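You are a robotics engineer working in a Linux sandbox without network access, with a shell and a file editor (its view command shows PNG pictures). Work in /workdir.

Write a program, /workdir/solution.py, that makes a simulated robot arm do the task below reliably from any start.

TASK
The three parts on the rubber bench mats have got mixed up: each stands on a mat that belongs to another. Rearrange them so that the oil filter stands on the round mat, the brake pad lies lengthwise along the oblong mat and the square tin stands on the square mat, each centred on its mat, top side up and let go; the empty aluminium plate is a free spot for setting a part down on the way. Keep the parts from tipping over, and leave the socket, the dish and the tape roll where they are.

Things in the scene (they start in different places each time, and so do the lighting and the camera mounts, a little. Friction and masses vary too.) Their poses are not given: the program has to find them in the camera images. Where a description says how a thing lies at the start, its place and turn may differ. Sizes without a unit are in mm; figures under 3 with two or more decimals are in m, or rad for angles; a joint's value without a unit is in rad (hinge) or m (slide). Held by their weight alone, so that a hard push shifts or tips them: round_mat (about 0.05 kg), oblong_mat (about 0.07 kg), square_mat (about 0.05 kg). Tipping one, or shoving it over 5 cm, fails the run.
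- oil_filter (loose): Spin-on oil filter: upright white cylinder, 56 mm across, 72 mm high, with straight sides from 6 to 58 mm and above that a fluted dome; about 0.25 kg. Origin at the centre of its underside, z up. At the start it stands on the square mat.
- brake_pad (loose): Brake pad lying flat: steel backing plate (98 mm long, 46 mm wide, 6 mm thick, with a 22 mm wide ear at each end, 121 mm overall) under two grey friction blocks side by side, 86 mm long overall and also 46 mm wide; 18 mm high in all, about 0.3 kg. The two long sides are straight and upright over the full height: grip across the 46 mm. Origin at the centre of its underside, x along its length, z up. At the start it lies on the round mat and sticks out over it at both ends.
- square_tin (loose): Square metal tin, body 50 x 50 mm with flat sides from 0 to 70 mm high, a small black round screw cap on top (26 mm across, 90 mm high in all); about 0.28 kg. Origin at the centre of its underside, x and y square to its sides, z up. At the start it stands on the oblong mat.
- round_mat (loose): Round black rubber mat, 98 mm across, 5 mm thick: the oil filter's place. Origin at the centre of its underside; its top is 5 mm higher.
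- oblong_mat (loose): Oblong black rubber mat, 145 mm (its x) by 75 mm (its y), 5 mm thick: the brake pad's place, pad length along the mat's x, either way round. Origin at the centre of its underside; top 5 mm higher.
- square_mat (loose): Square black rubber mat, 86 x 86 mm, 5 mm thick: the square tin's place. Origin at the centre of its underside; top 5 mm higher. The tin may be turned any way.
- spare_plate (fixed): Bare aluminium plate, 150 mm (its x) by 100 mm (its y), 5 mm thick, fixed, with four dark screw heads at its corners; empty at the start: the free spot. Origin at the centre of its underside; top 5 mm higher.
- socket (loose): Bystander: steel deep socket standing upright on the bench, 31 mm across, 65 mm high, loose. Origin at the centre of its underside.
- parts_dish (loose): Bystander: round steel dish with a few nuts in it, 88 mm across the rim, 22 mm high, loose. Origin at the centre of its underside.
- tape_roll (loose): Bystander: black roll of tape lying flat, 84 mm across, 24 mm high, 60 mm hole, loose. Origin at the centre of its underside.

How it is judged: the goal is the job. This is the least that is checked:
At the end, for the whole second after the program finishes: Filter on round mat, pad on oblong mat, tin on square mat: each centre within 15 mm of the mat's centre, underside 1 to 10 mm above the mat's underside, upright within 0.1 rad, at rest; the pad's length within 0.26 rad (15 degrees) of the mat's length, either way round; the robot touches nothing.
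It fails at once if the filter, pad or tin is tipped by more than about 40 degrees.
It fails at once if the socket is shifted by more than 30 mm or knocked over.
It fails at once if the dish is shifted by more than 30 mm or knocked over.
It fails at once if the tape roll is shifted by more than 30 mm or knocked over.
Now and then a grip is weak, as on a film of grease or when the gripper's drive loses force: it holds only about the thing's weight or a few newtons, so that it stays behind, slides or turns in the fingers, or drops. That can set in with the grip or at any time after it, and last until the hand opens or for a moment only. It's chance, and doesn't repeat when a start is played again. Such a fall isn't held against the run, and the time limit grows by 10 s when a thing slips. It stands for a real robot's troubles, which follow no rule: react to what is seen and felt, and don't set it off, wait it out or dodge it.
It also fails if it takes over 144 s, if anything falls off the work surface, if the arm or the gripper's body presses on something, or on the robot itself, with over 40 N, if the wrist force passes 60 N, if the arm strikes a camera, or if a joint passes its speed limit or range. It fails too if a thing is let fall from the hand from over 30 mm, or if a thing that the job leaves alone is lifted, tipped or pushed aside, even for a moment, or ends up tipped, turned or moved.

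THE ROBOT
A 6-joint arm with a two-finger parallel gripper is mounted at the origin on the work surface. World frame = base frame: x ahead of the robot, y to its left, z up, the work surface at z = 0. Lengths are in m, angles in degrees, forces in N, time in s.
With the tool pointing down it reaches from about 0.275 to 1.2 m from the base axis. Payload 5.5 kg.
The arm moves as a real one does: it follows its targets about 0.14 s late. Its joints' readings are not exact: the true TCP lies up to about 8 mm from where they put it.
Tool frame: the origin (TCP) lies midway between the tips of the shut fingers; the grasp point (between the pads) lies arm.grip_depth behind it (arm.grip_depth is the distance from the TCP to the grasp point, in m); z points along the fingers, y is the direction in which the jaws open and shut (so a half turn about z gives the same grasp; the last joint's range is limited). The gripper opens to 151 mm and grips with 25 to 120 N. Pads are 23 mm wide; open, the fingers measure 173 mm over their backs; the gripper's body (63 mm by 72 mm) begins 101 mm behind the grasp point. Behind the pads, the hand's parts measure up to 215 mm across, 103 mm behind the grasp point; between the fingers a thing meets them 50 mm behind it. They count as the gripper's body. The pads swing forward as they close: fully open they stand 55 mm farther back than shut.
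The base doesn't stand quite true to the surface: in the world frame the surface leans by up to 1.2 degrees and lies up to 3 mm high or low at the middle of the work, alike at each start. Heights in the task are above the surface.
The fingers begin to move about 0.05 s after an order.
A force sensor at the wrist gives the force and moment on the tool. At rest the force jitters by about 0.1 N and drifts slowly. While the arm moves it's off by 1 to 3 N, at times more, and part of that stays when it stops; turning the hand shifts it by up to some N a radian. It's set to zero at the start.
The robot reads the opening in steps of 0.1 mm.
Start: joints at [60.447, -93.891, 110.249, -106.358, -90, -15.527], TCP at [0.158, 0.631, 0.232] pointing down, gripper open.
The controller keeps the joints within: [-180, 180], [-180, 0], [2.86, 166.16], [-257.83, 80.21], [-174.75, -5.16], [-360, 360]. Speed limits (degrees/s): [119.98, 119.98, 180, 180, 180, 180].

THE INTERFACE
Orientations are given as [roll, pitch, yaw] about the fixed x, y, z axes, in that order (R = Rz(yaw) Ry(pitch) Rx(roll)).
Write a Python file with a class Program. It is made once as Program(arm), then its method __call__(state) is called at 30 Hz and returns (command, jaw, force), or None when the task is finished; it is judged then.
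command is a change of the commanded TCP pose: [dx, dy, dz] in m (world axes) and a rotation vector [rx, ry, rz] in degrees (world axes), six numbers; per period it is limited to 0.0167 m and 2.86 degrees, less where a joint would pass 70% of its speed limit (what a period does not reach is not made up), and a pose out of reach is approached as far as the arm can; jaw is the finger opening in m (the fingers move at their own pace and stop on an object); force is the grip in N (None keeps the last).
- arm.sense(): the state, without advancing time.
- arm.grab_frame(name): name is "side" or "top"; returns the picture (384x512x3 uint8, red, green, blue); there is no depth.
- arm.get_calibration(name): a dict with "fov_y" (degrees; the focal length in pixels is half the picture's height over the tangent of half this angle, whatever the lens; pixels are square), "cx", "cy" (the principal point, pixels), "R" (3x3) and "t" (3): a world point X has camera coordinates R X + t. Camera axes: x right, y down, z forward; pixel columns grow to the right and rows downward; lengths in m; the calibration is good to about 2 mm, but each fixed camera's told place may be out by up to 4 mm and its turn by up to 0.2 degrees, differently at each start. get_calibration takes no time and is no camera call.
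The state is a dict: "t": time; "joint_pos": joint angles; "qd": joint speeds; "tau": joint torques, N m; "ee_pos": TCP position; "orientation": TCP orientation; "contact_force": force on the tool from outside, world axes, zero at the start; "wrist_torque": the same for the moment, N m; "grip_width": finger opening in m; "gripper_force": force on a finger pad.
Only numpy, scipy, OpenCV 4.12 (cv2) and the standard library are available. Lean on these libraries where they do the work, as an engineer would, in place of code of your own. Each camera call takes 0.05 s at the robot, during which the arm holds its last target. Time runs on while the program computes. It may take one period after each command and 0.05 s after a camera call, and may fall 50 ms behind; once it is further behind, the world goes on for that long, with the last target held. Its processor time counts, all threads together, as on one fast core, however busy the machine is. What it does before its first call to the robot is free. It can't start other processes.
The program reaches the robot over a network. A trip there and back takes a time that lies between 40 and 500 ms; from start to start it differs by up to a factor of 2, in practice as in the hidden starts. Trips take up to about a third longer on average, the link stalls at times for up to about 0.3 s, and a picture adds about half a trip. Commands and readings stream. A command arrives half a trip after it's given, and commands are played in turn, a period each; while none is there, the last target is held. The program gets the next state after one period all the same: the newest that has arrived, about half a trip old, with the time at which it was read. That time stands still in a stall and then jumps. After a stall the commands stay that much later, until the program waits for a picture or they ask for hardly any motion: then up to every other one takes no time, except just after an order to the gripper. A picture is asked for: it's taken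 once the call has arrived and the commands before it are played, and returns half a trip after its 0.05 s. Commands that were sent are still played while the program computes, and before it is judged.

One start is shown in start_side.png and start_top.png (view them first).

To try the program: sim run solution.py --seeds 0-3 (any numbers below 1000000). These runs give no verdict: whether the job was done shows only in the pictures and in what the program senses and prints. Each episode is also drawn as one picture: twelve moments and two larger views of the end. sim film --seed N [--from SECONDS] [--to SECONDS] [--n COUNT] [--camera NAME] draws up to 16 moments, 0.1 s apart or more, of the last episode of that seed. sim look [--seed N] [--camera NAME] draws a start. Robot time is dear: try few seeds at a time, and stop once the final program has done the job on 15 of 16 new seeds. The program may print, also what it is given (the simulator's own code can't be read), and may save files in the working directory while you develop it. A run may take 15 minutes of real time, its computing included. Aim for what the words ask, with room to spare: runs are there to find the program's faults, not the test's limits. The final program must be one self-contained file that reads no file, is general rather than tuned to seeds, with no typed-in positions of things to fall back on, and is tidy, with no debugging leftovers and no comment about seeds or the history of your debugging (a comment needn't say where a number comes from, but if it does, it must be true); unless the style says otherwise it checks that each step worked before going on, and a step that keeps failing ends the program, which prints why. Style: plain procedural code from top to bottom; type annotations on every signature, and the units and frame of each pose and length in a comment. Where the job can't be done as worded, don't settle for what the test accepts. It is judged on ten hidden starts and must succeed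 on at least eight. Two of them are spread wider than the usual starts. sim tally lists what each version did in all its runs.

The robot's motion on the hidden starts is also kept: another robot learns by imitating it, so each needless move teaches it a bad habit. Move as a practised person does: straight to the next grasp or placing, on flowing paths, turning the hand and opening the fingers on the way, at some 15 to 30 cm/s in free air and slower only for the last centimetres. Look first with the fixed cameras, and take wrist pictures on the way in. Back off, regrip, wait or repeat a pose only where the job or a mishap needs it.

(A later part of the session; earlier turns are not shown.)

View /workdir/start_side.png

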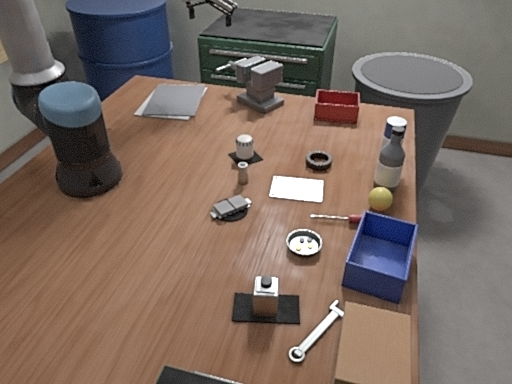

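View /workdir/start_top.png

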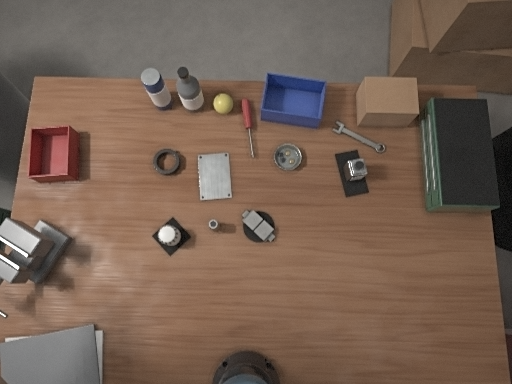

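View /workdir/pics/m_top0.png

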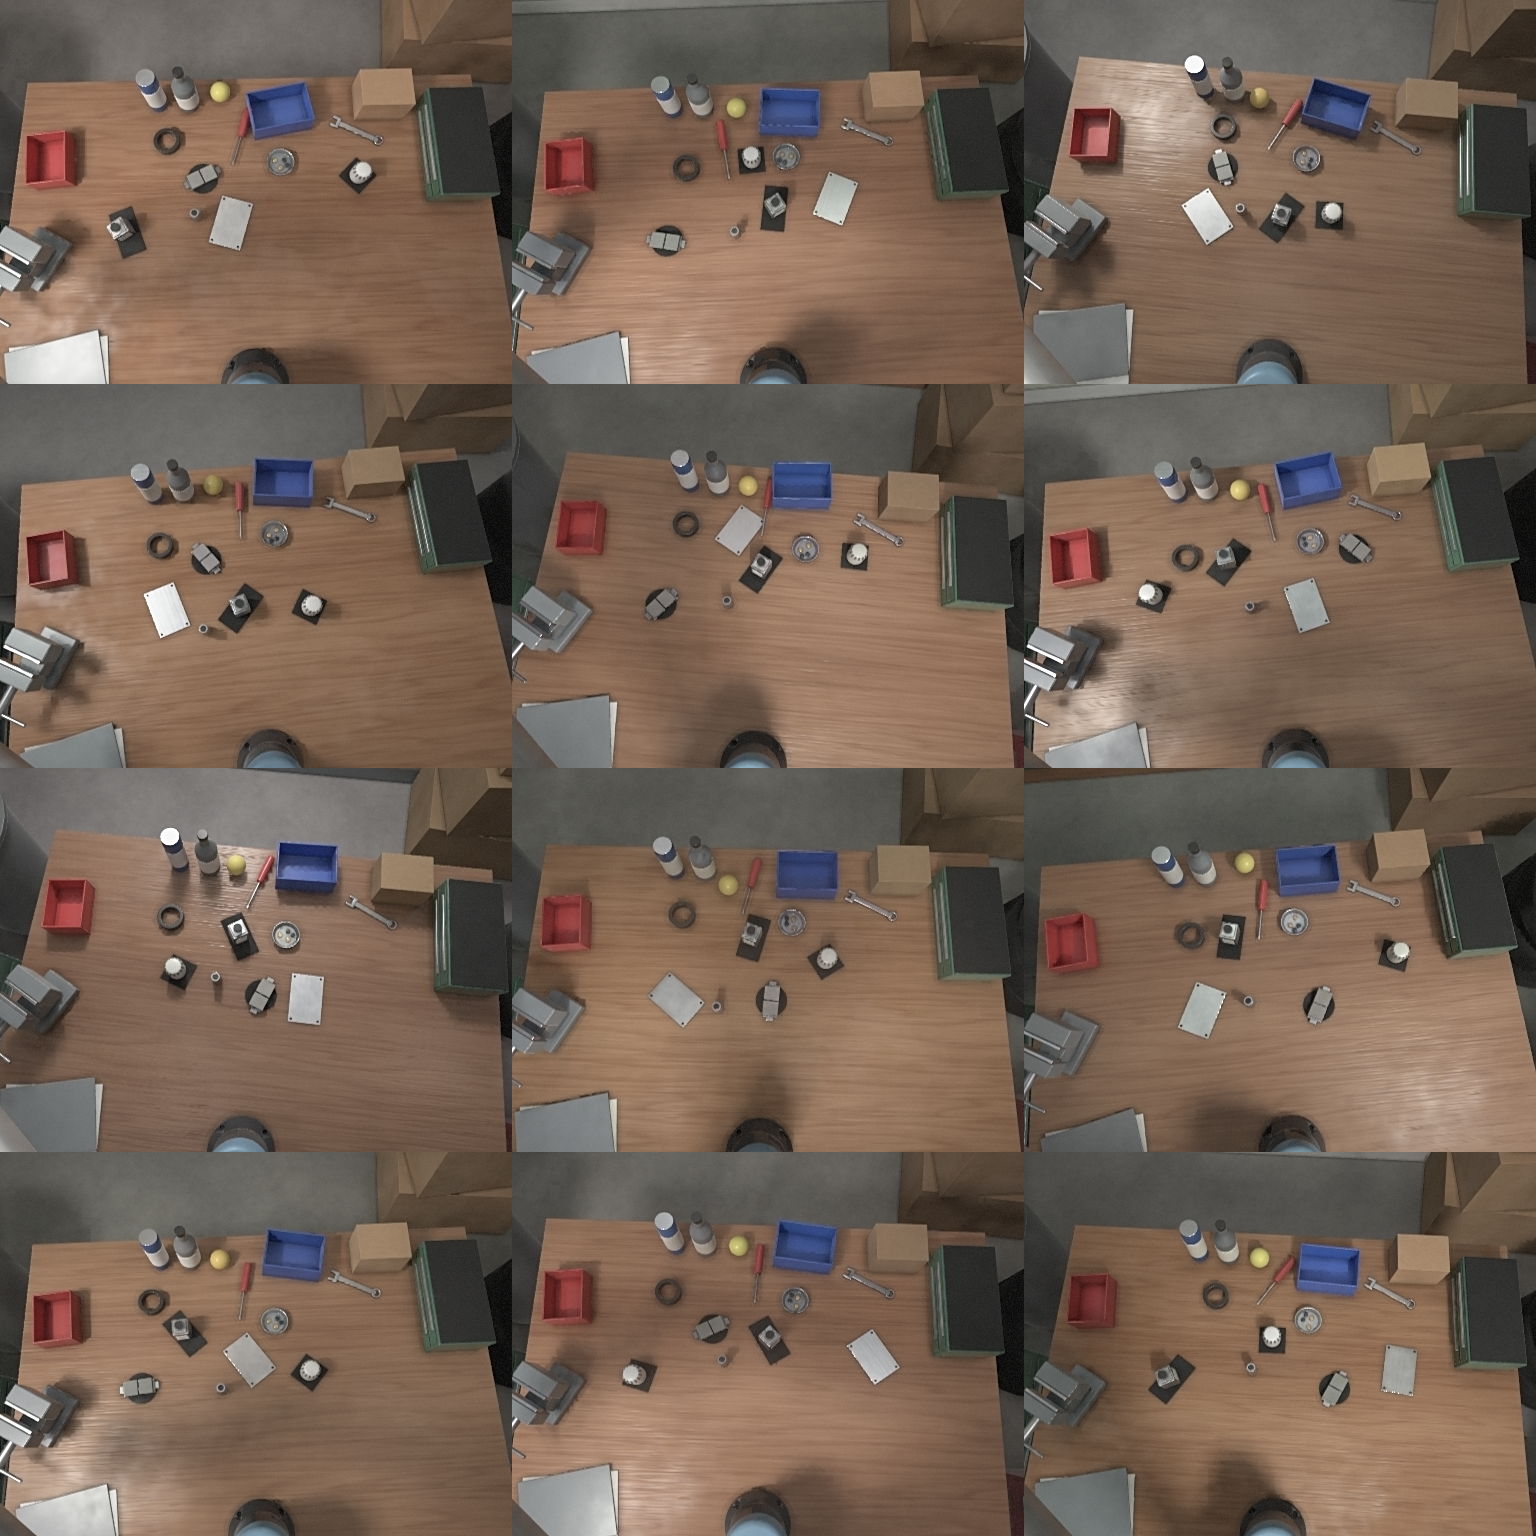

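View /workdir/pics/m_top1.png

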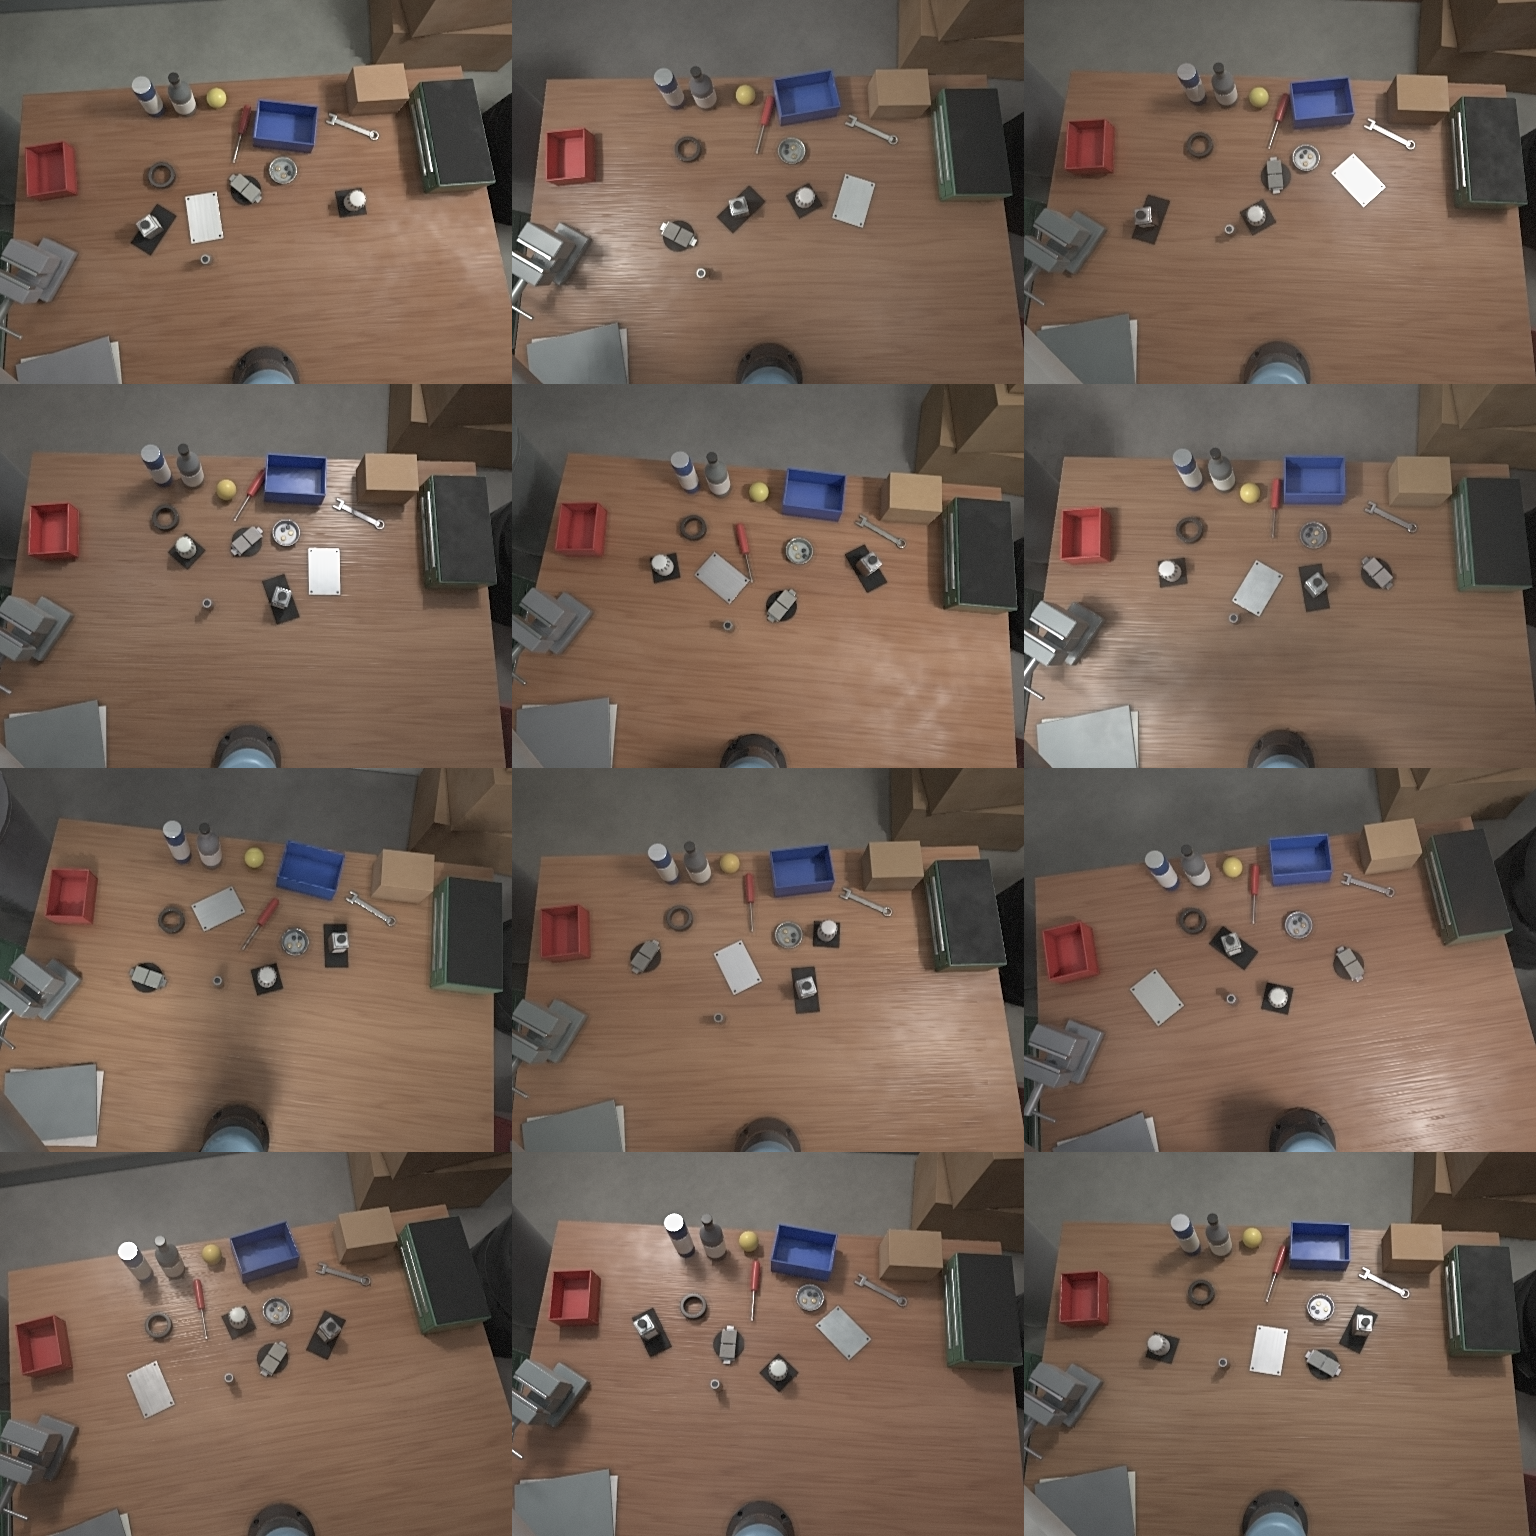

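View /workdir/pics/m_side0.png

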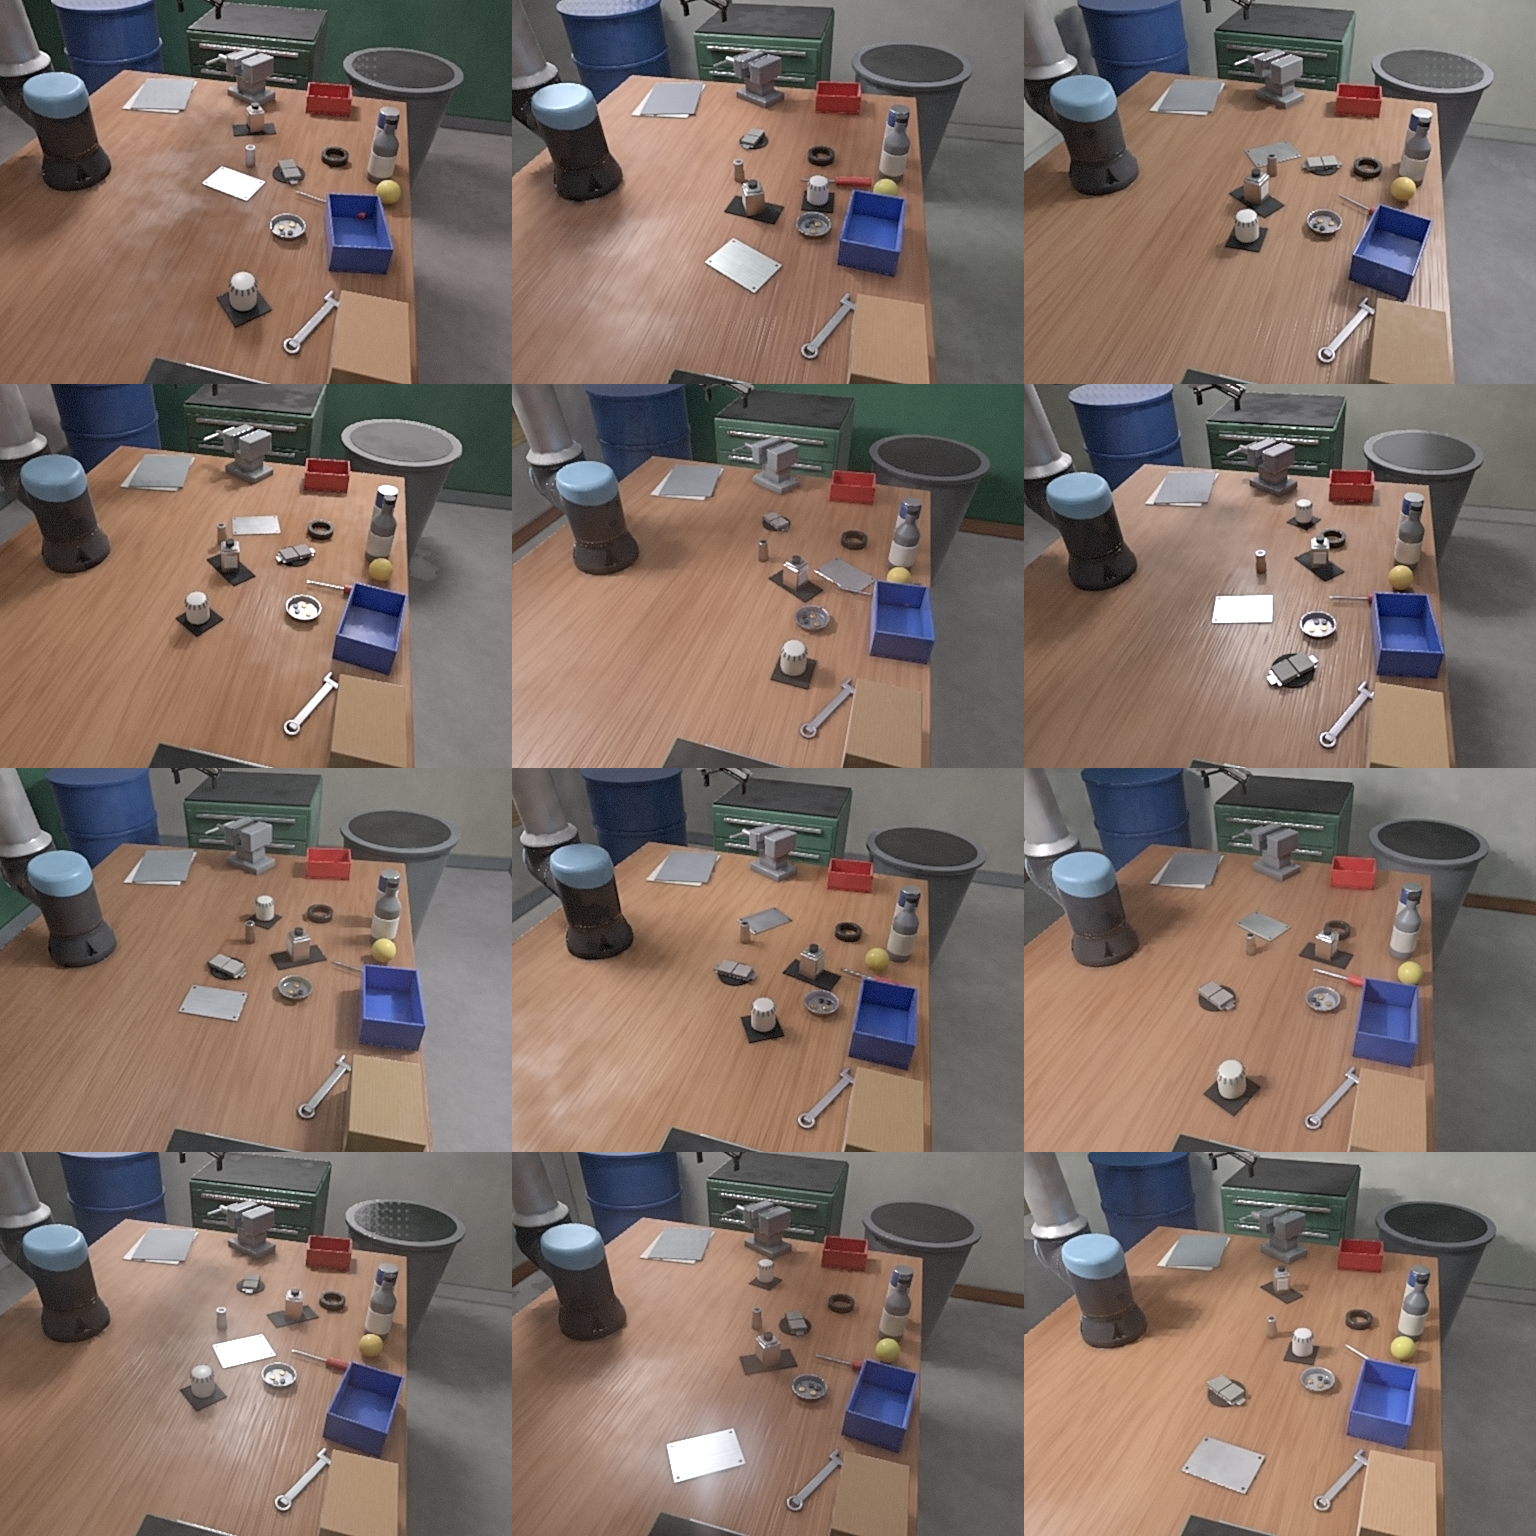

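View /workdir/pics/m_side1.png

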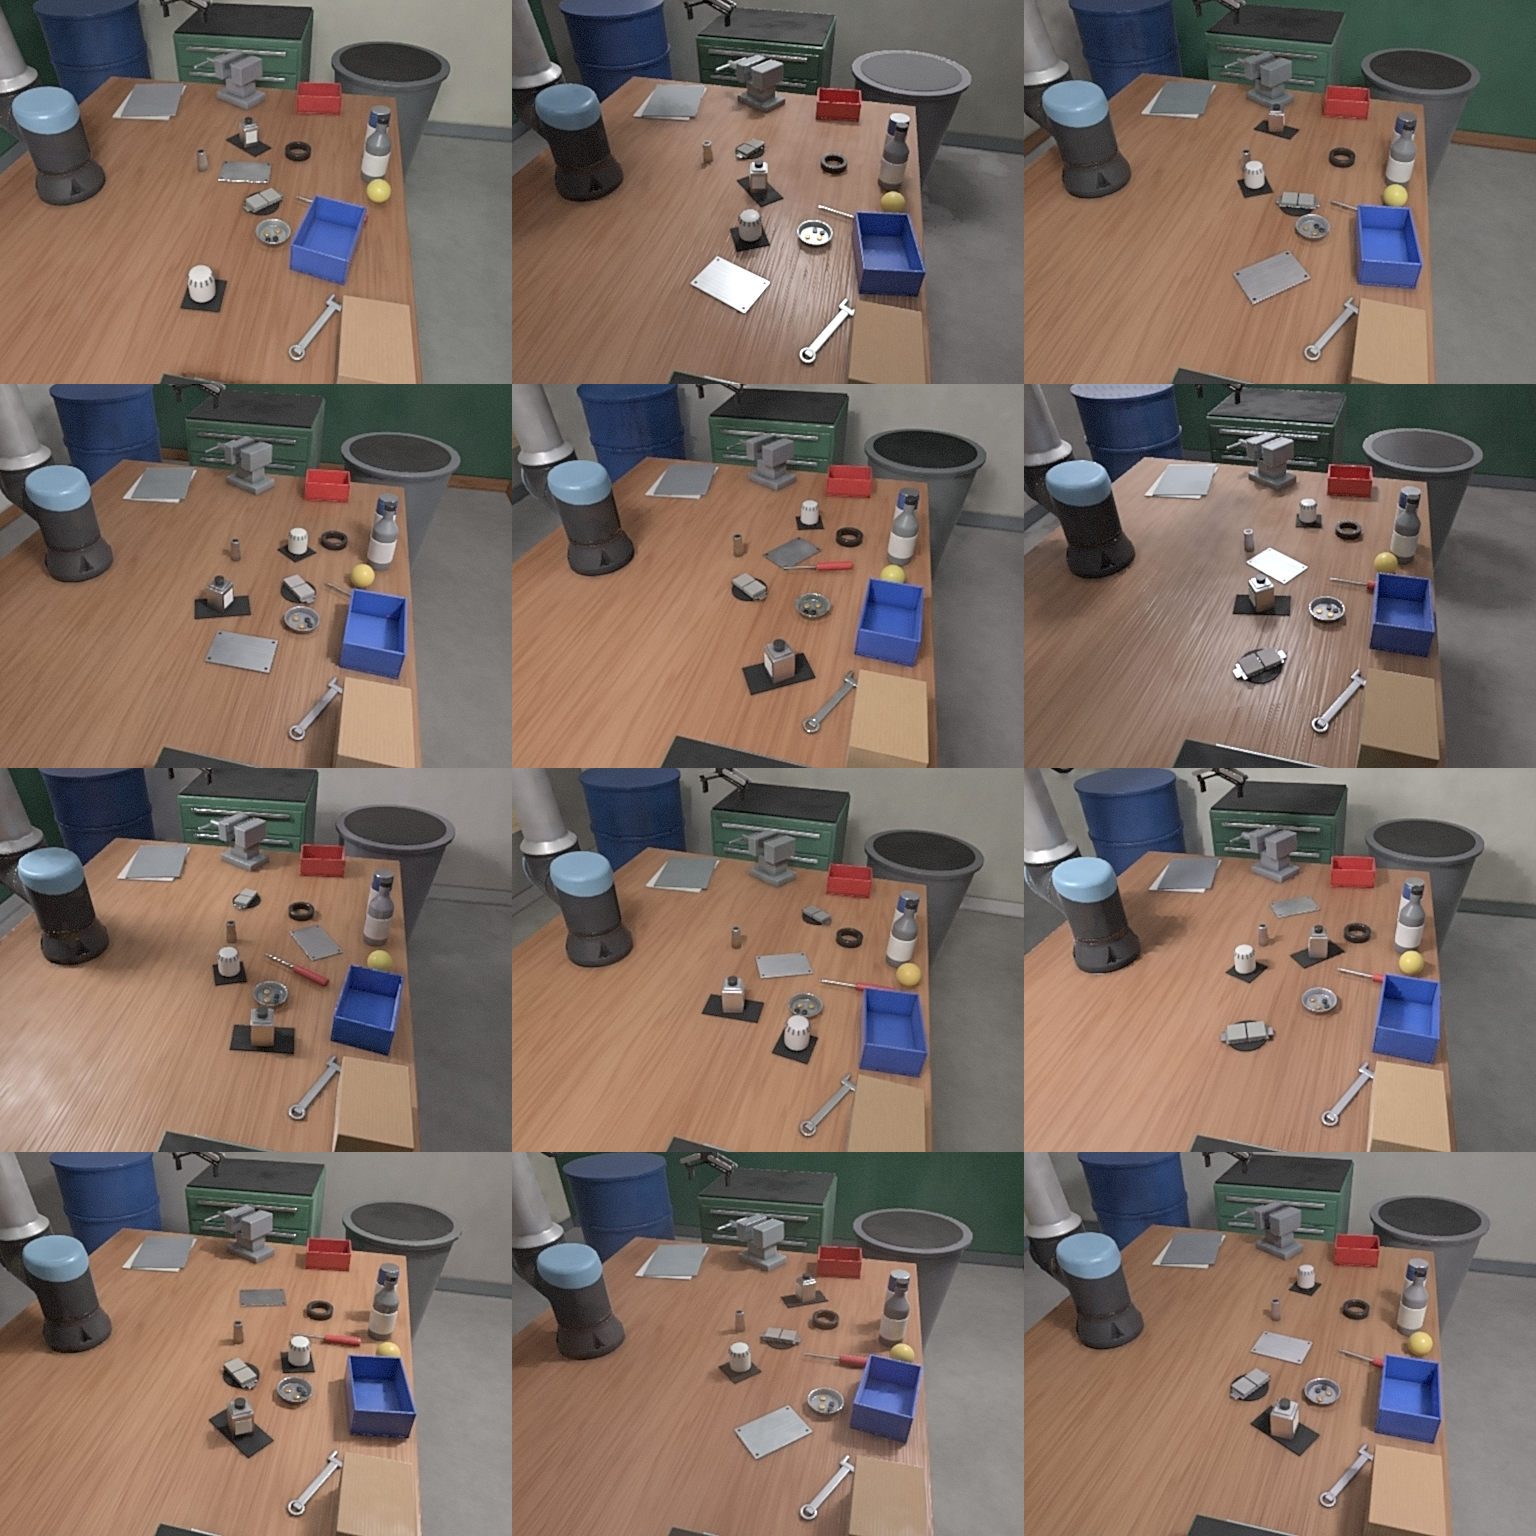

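```bash
cd /workdir; cat > dev/zoom.py <<'E'
import pickle,cv2,numpy as np,sys
for i in (0,4,13,21):
  d=pickle.load(open(f'data/s{i}.pkl','rb'))
  a=cv2.resize(d['top'][110:290,90:410,::-1],None,fx=5,fy=5,interpolation=cv2.INTER_CUBIC)
  b=cv2.resize(d['side'][90:330,100:420,::-1],None,fx=5,fy=5,interpolation=cv2.INTER_CUBIC)
  cv2.imwrite(f'pics/z{i}.png',np.vstack([a,b]))
  print(np.abs(d['top'].astype(int)-d['top2']).mean())
E
python3 dev/zoom.py
```

View /workdir/pics/z0.png

View /workdir/pics/z21.png

```text
1.7418908013237848
1.769134521484375
1.7984771728515625
1.826875474717882
```

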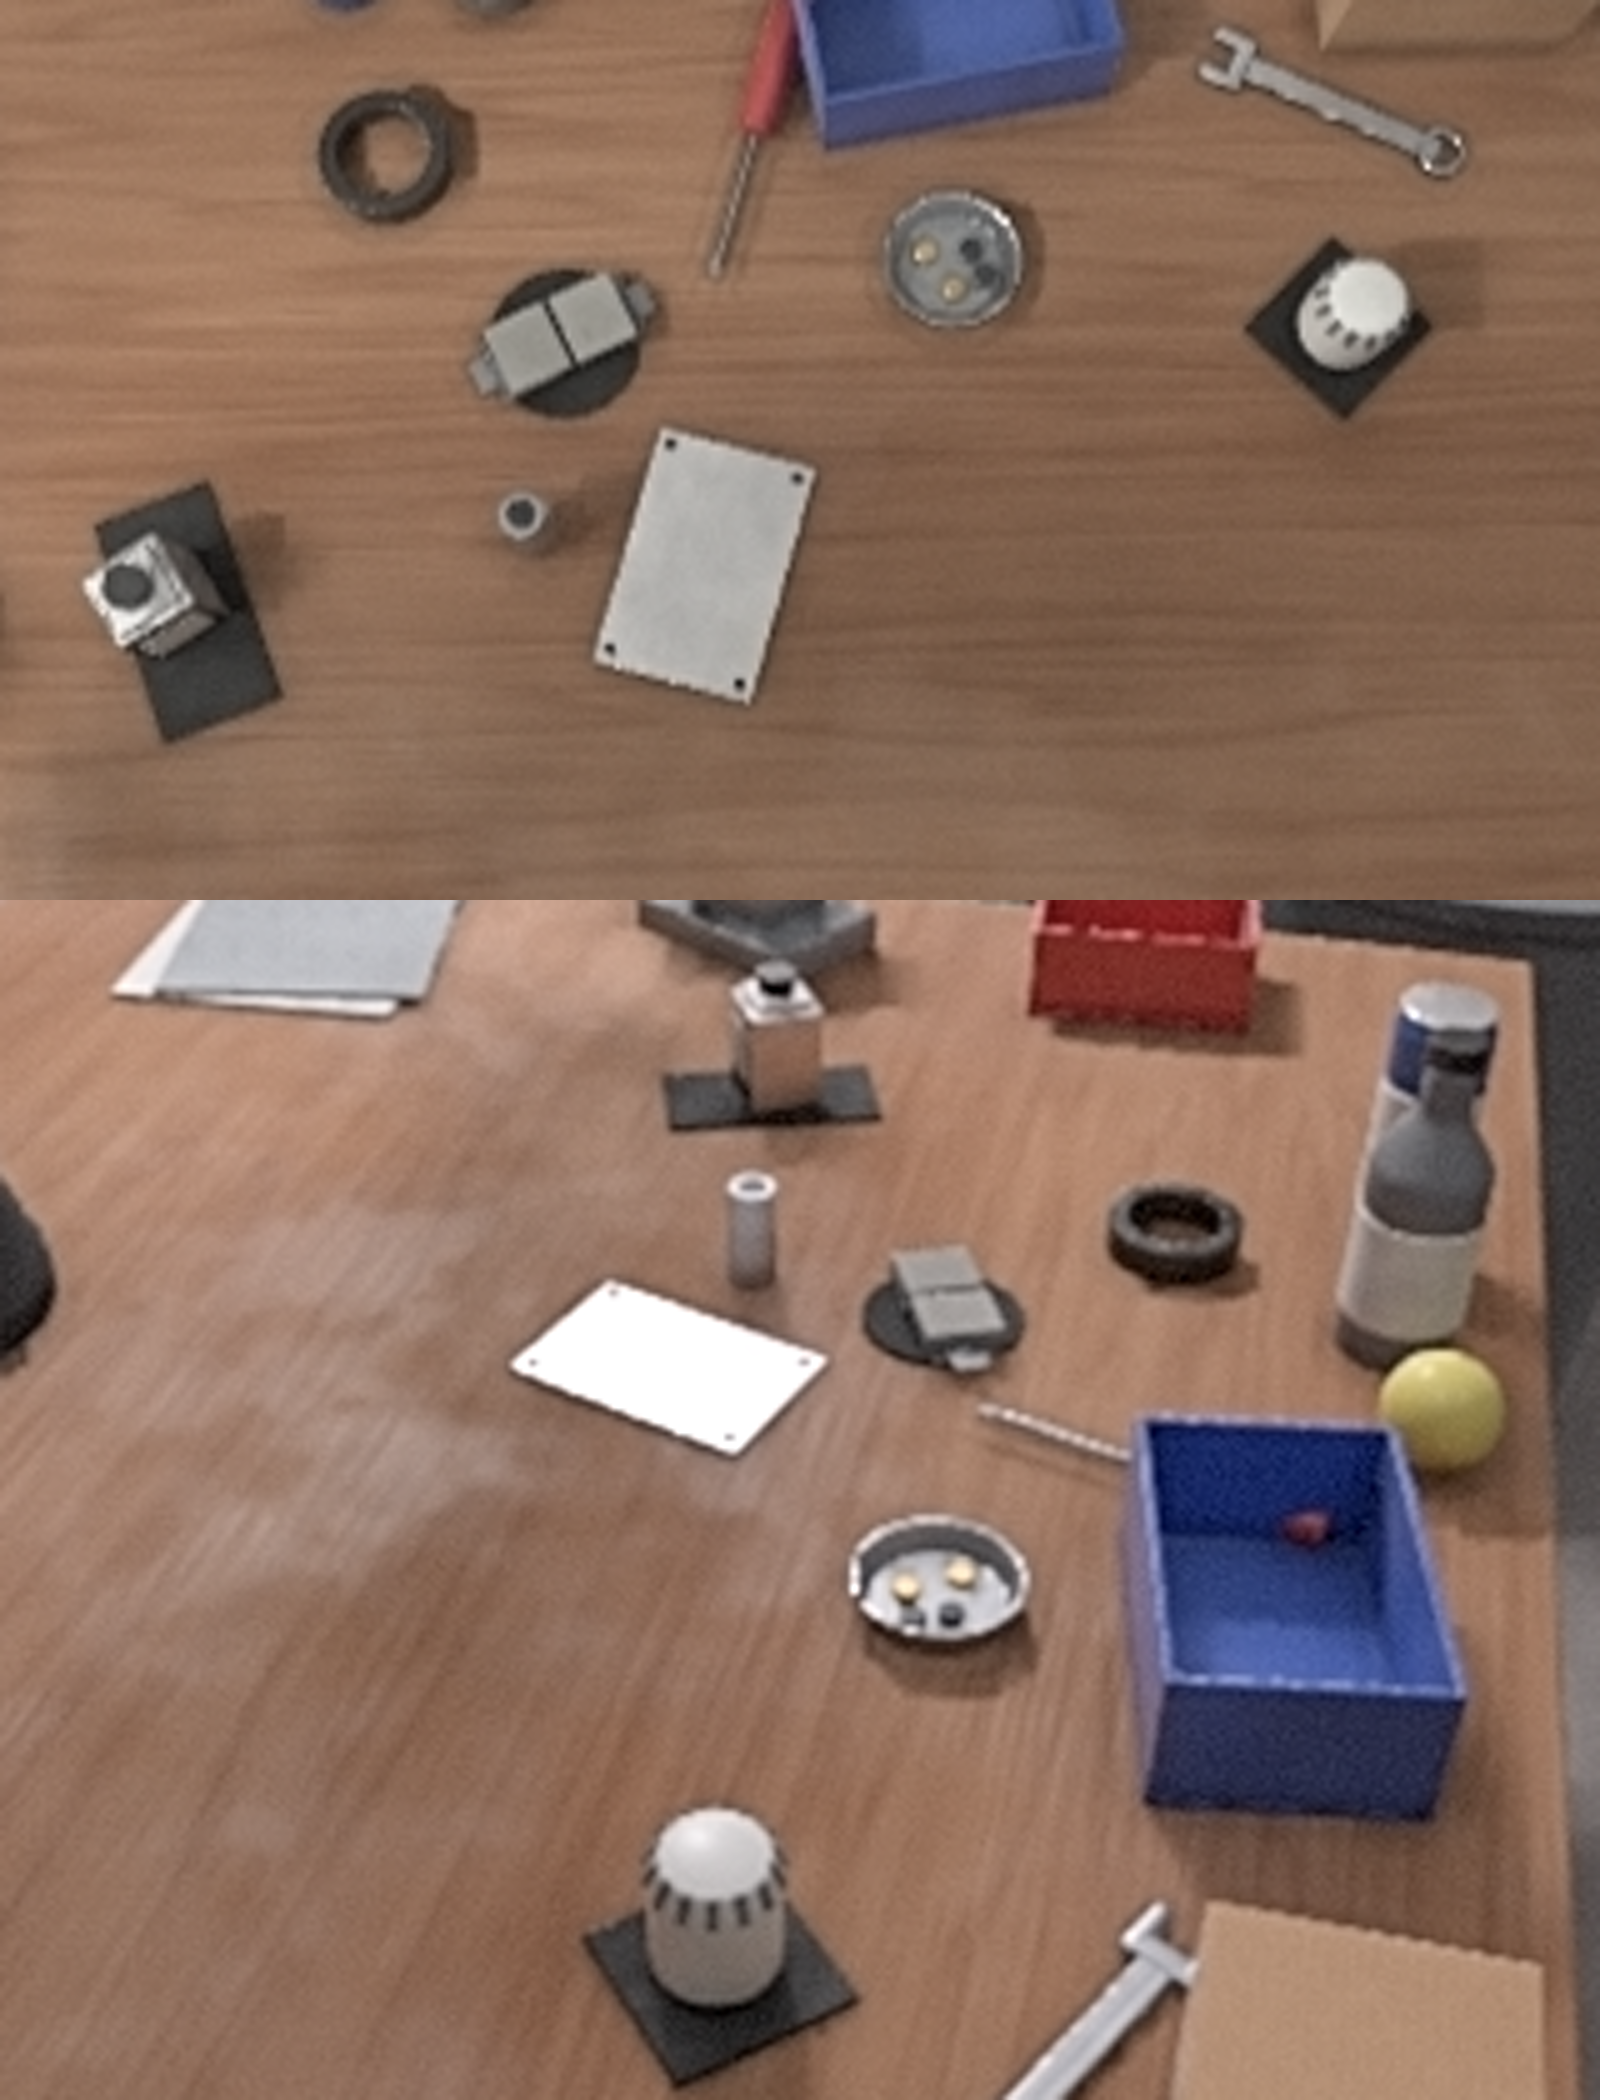

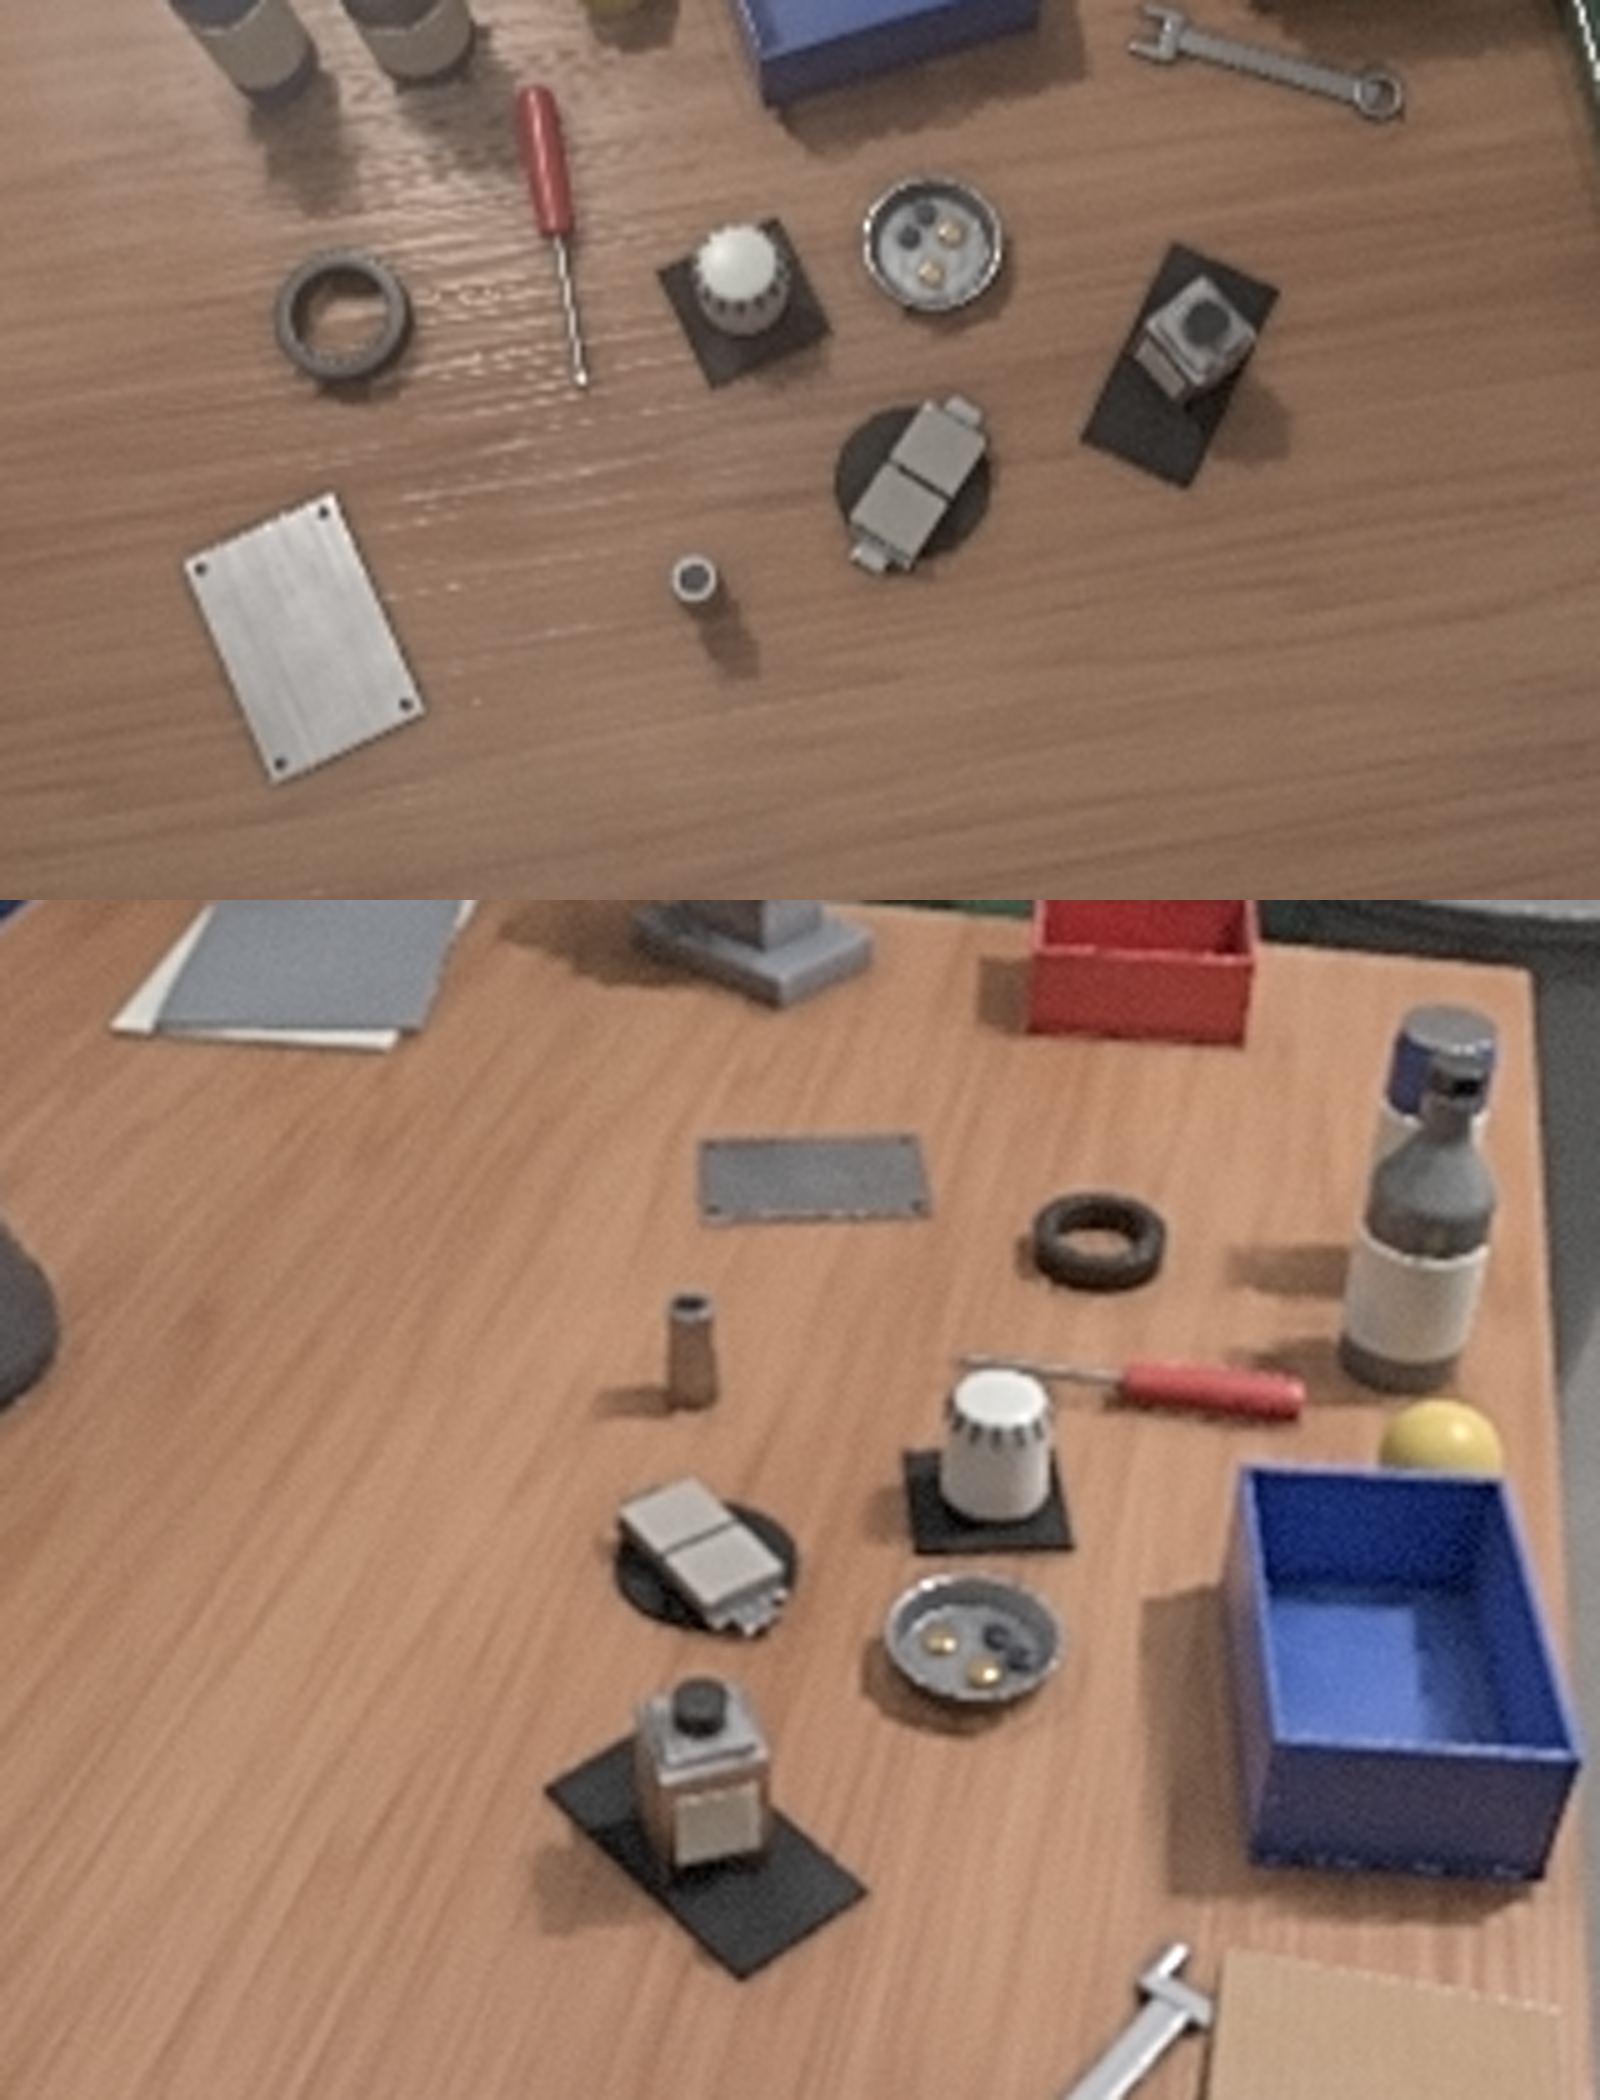

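```bash
cd /workdir; cat > dev/feat.py <<'E'
import pickle,cv2,numpy as np
def cam(c):
    f=192/np.tan(np.radians(c['fov_y'])/2); return np.array([[f,0,c['cx']],[0,f,c['cy']],[0,0,1]])@np.c_[c['R'],c['t']]
out=[]
for i in (0,2,6,13,15,17,21,22,7,9):
    d=pickle.load(open(f'data/s{i}.pkl','rb'))
    P=cam(d['top_cal'])
    X,Y=np.meshgrid(np.arange(1.0,.28,-.003),np.arange(.6,-.6,-.003),indexing='ij')
    p=np.stack([X,Y,0*X,1+0*X],-1)@P.T; uv=(p[...,:2]/p[...,2:]).astype('f4')
    im=d['top'].astype('f4')
    o=cv2.remap(im,uv,None,cv2.INTER_LINEAR)
    L=o.mean(2); s=(o[...,0]-o[...,2])/(L+10)
    bg=cv2.medianBlur(o.astype('u1'),81).astype('f4'); bl=bg.mean(2); bs=(bg[...,0]-bg[...,2])/(bl+10)
    g=lambda a:cv2.cvtColor(np.clip(a*255,0,255).astype('u1'),cv2.COLOR_GRAY2BGR)
    out.append(np.hstack([o[...,::-1].astype('u1'),g(s/np.maximum(bs,.1)*.8),g(L/bl*.5),g((o[...,0]-o[...,2])/np.maximum(bg[...,0]-bg[...,2],10)*.8)]))
cv2.imwrite('pics/f.png',np.vstack(out[:8]))
E
python3 dev/feat.py
```

View /workdir/pics/f.png

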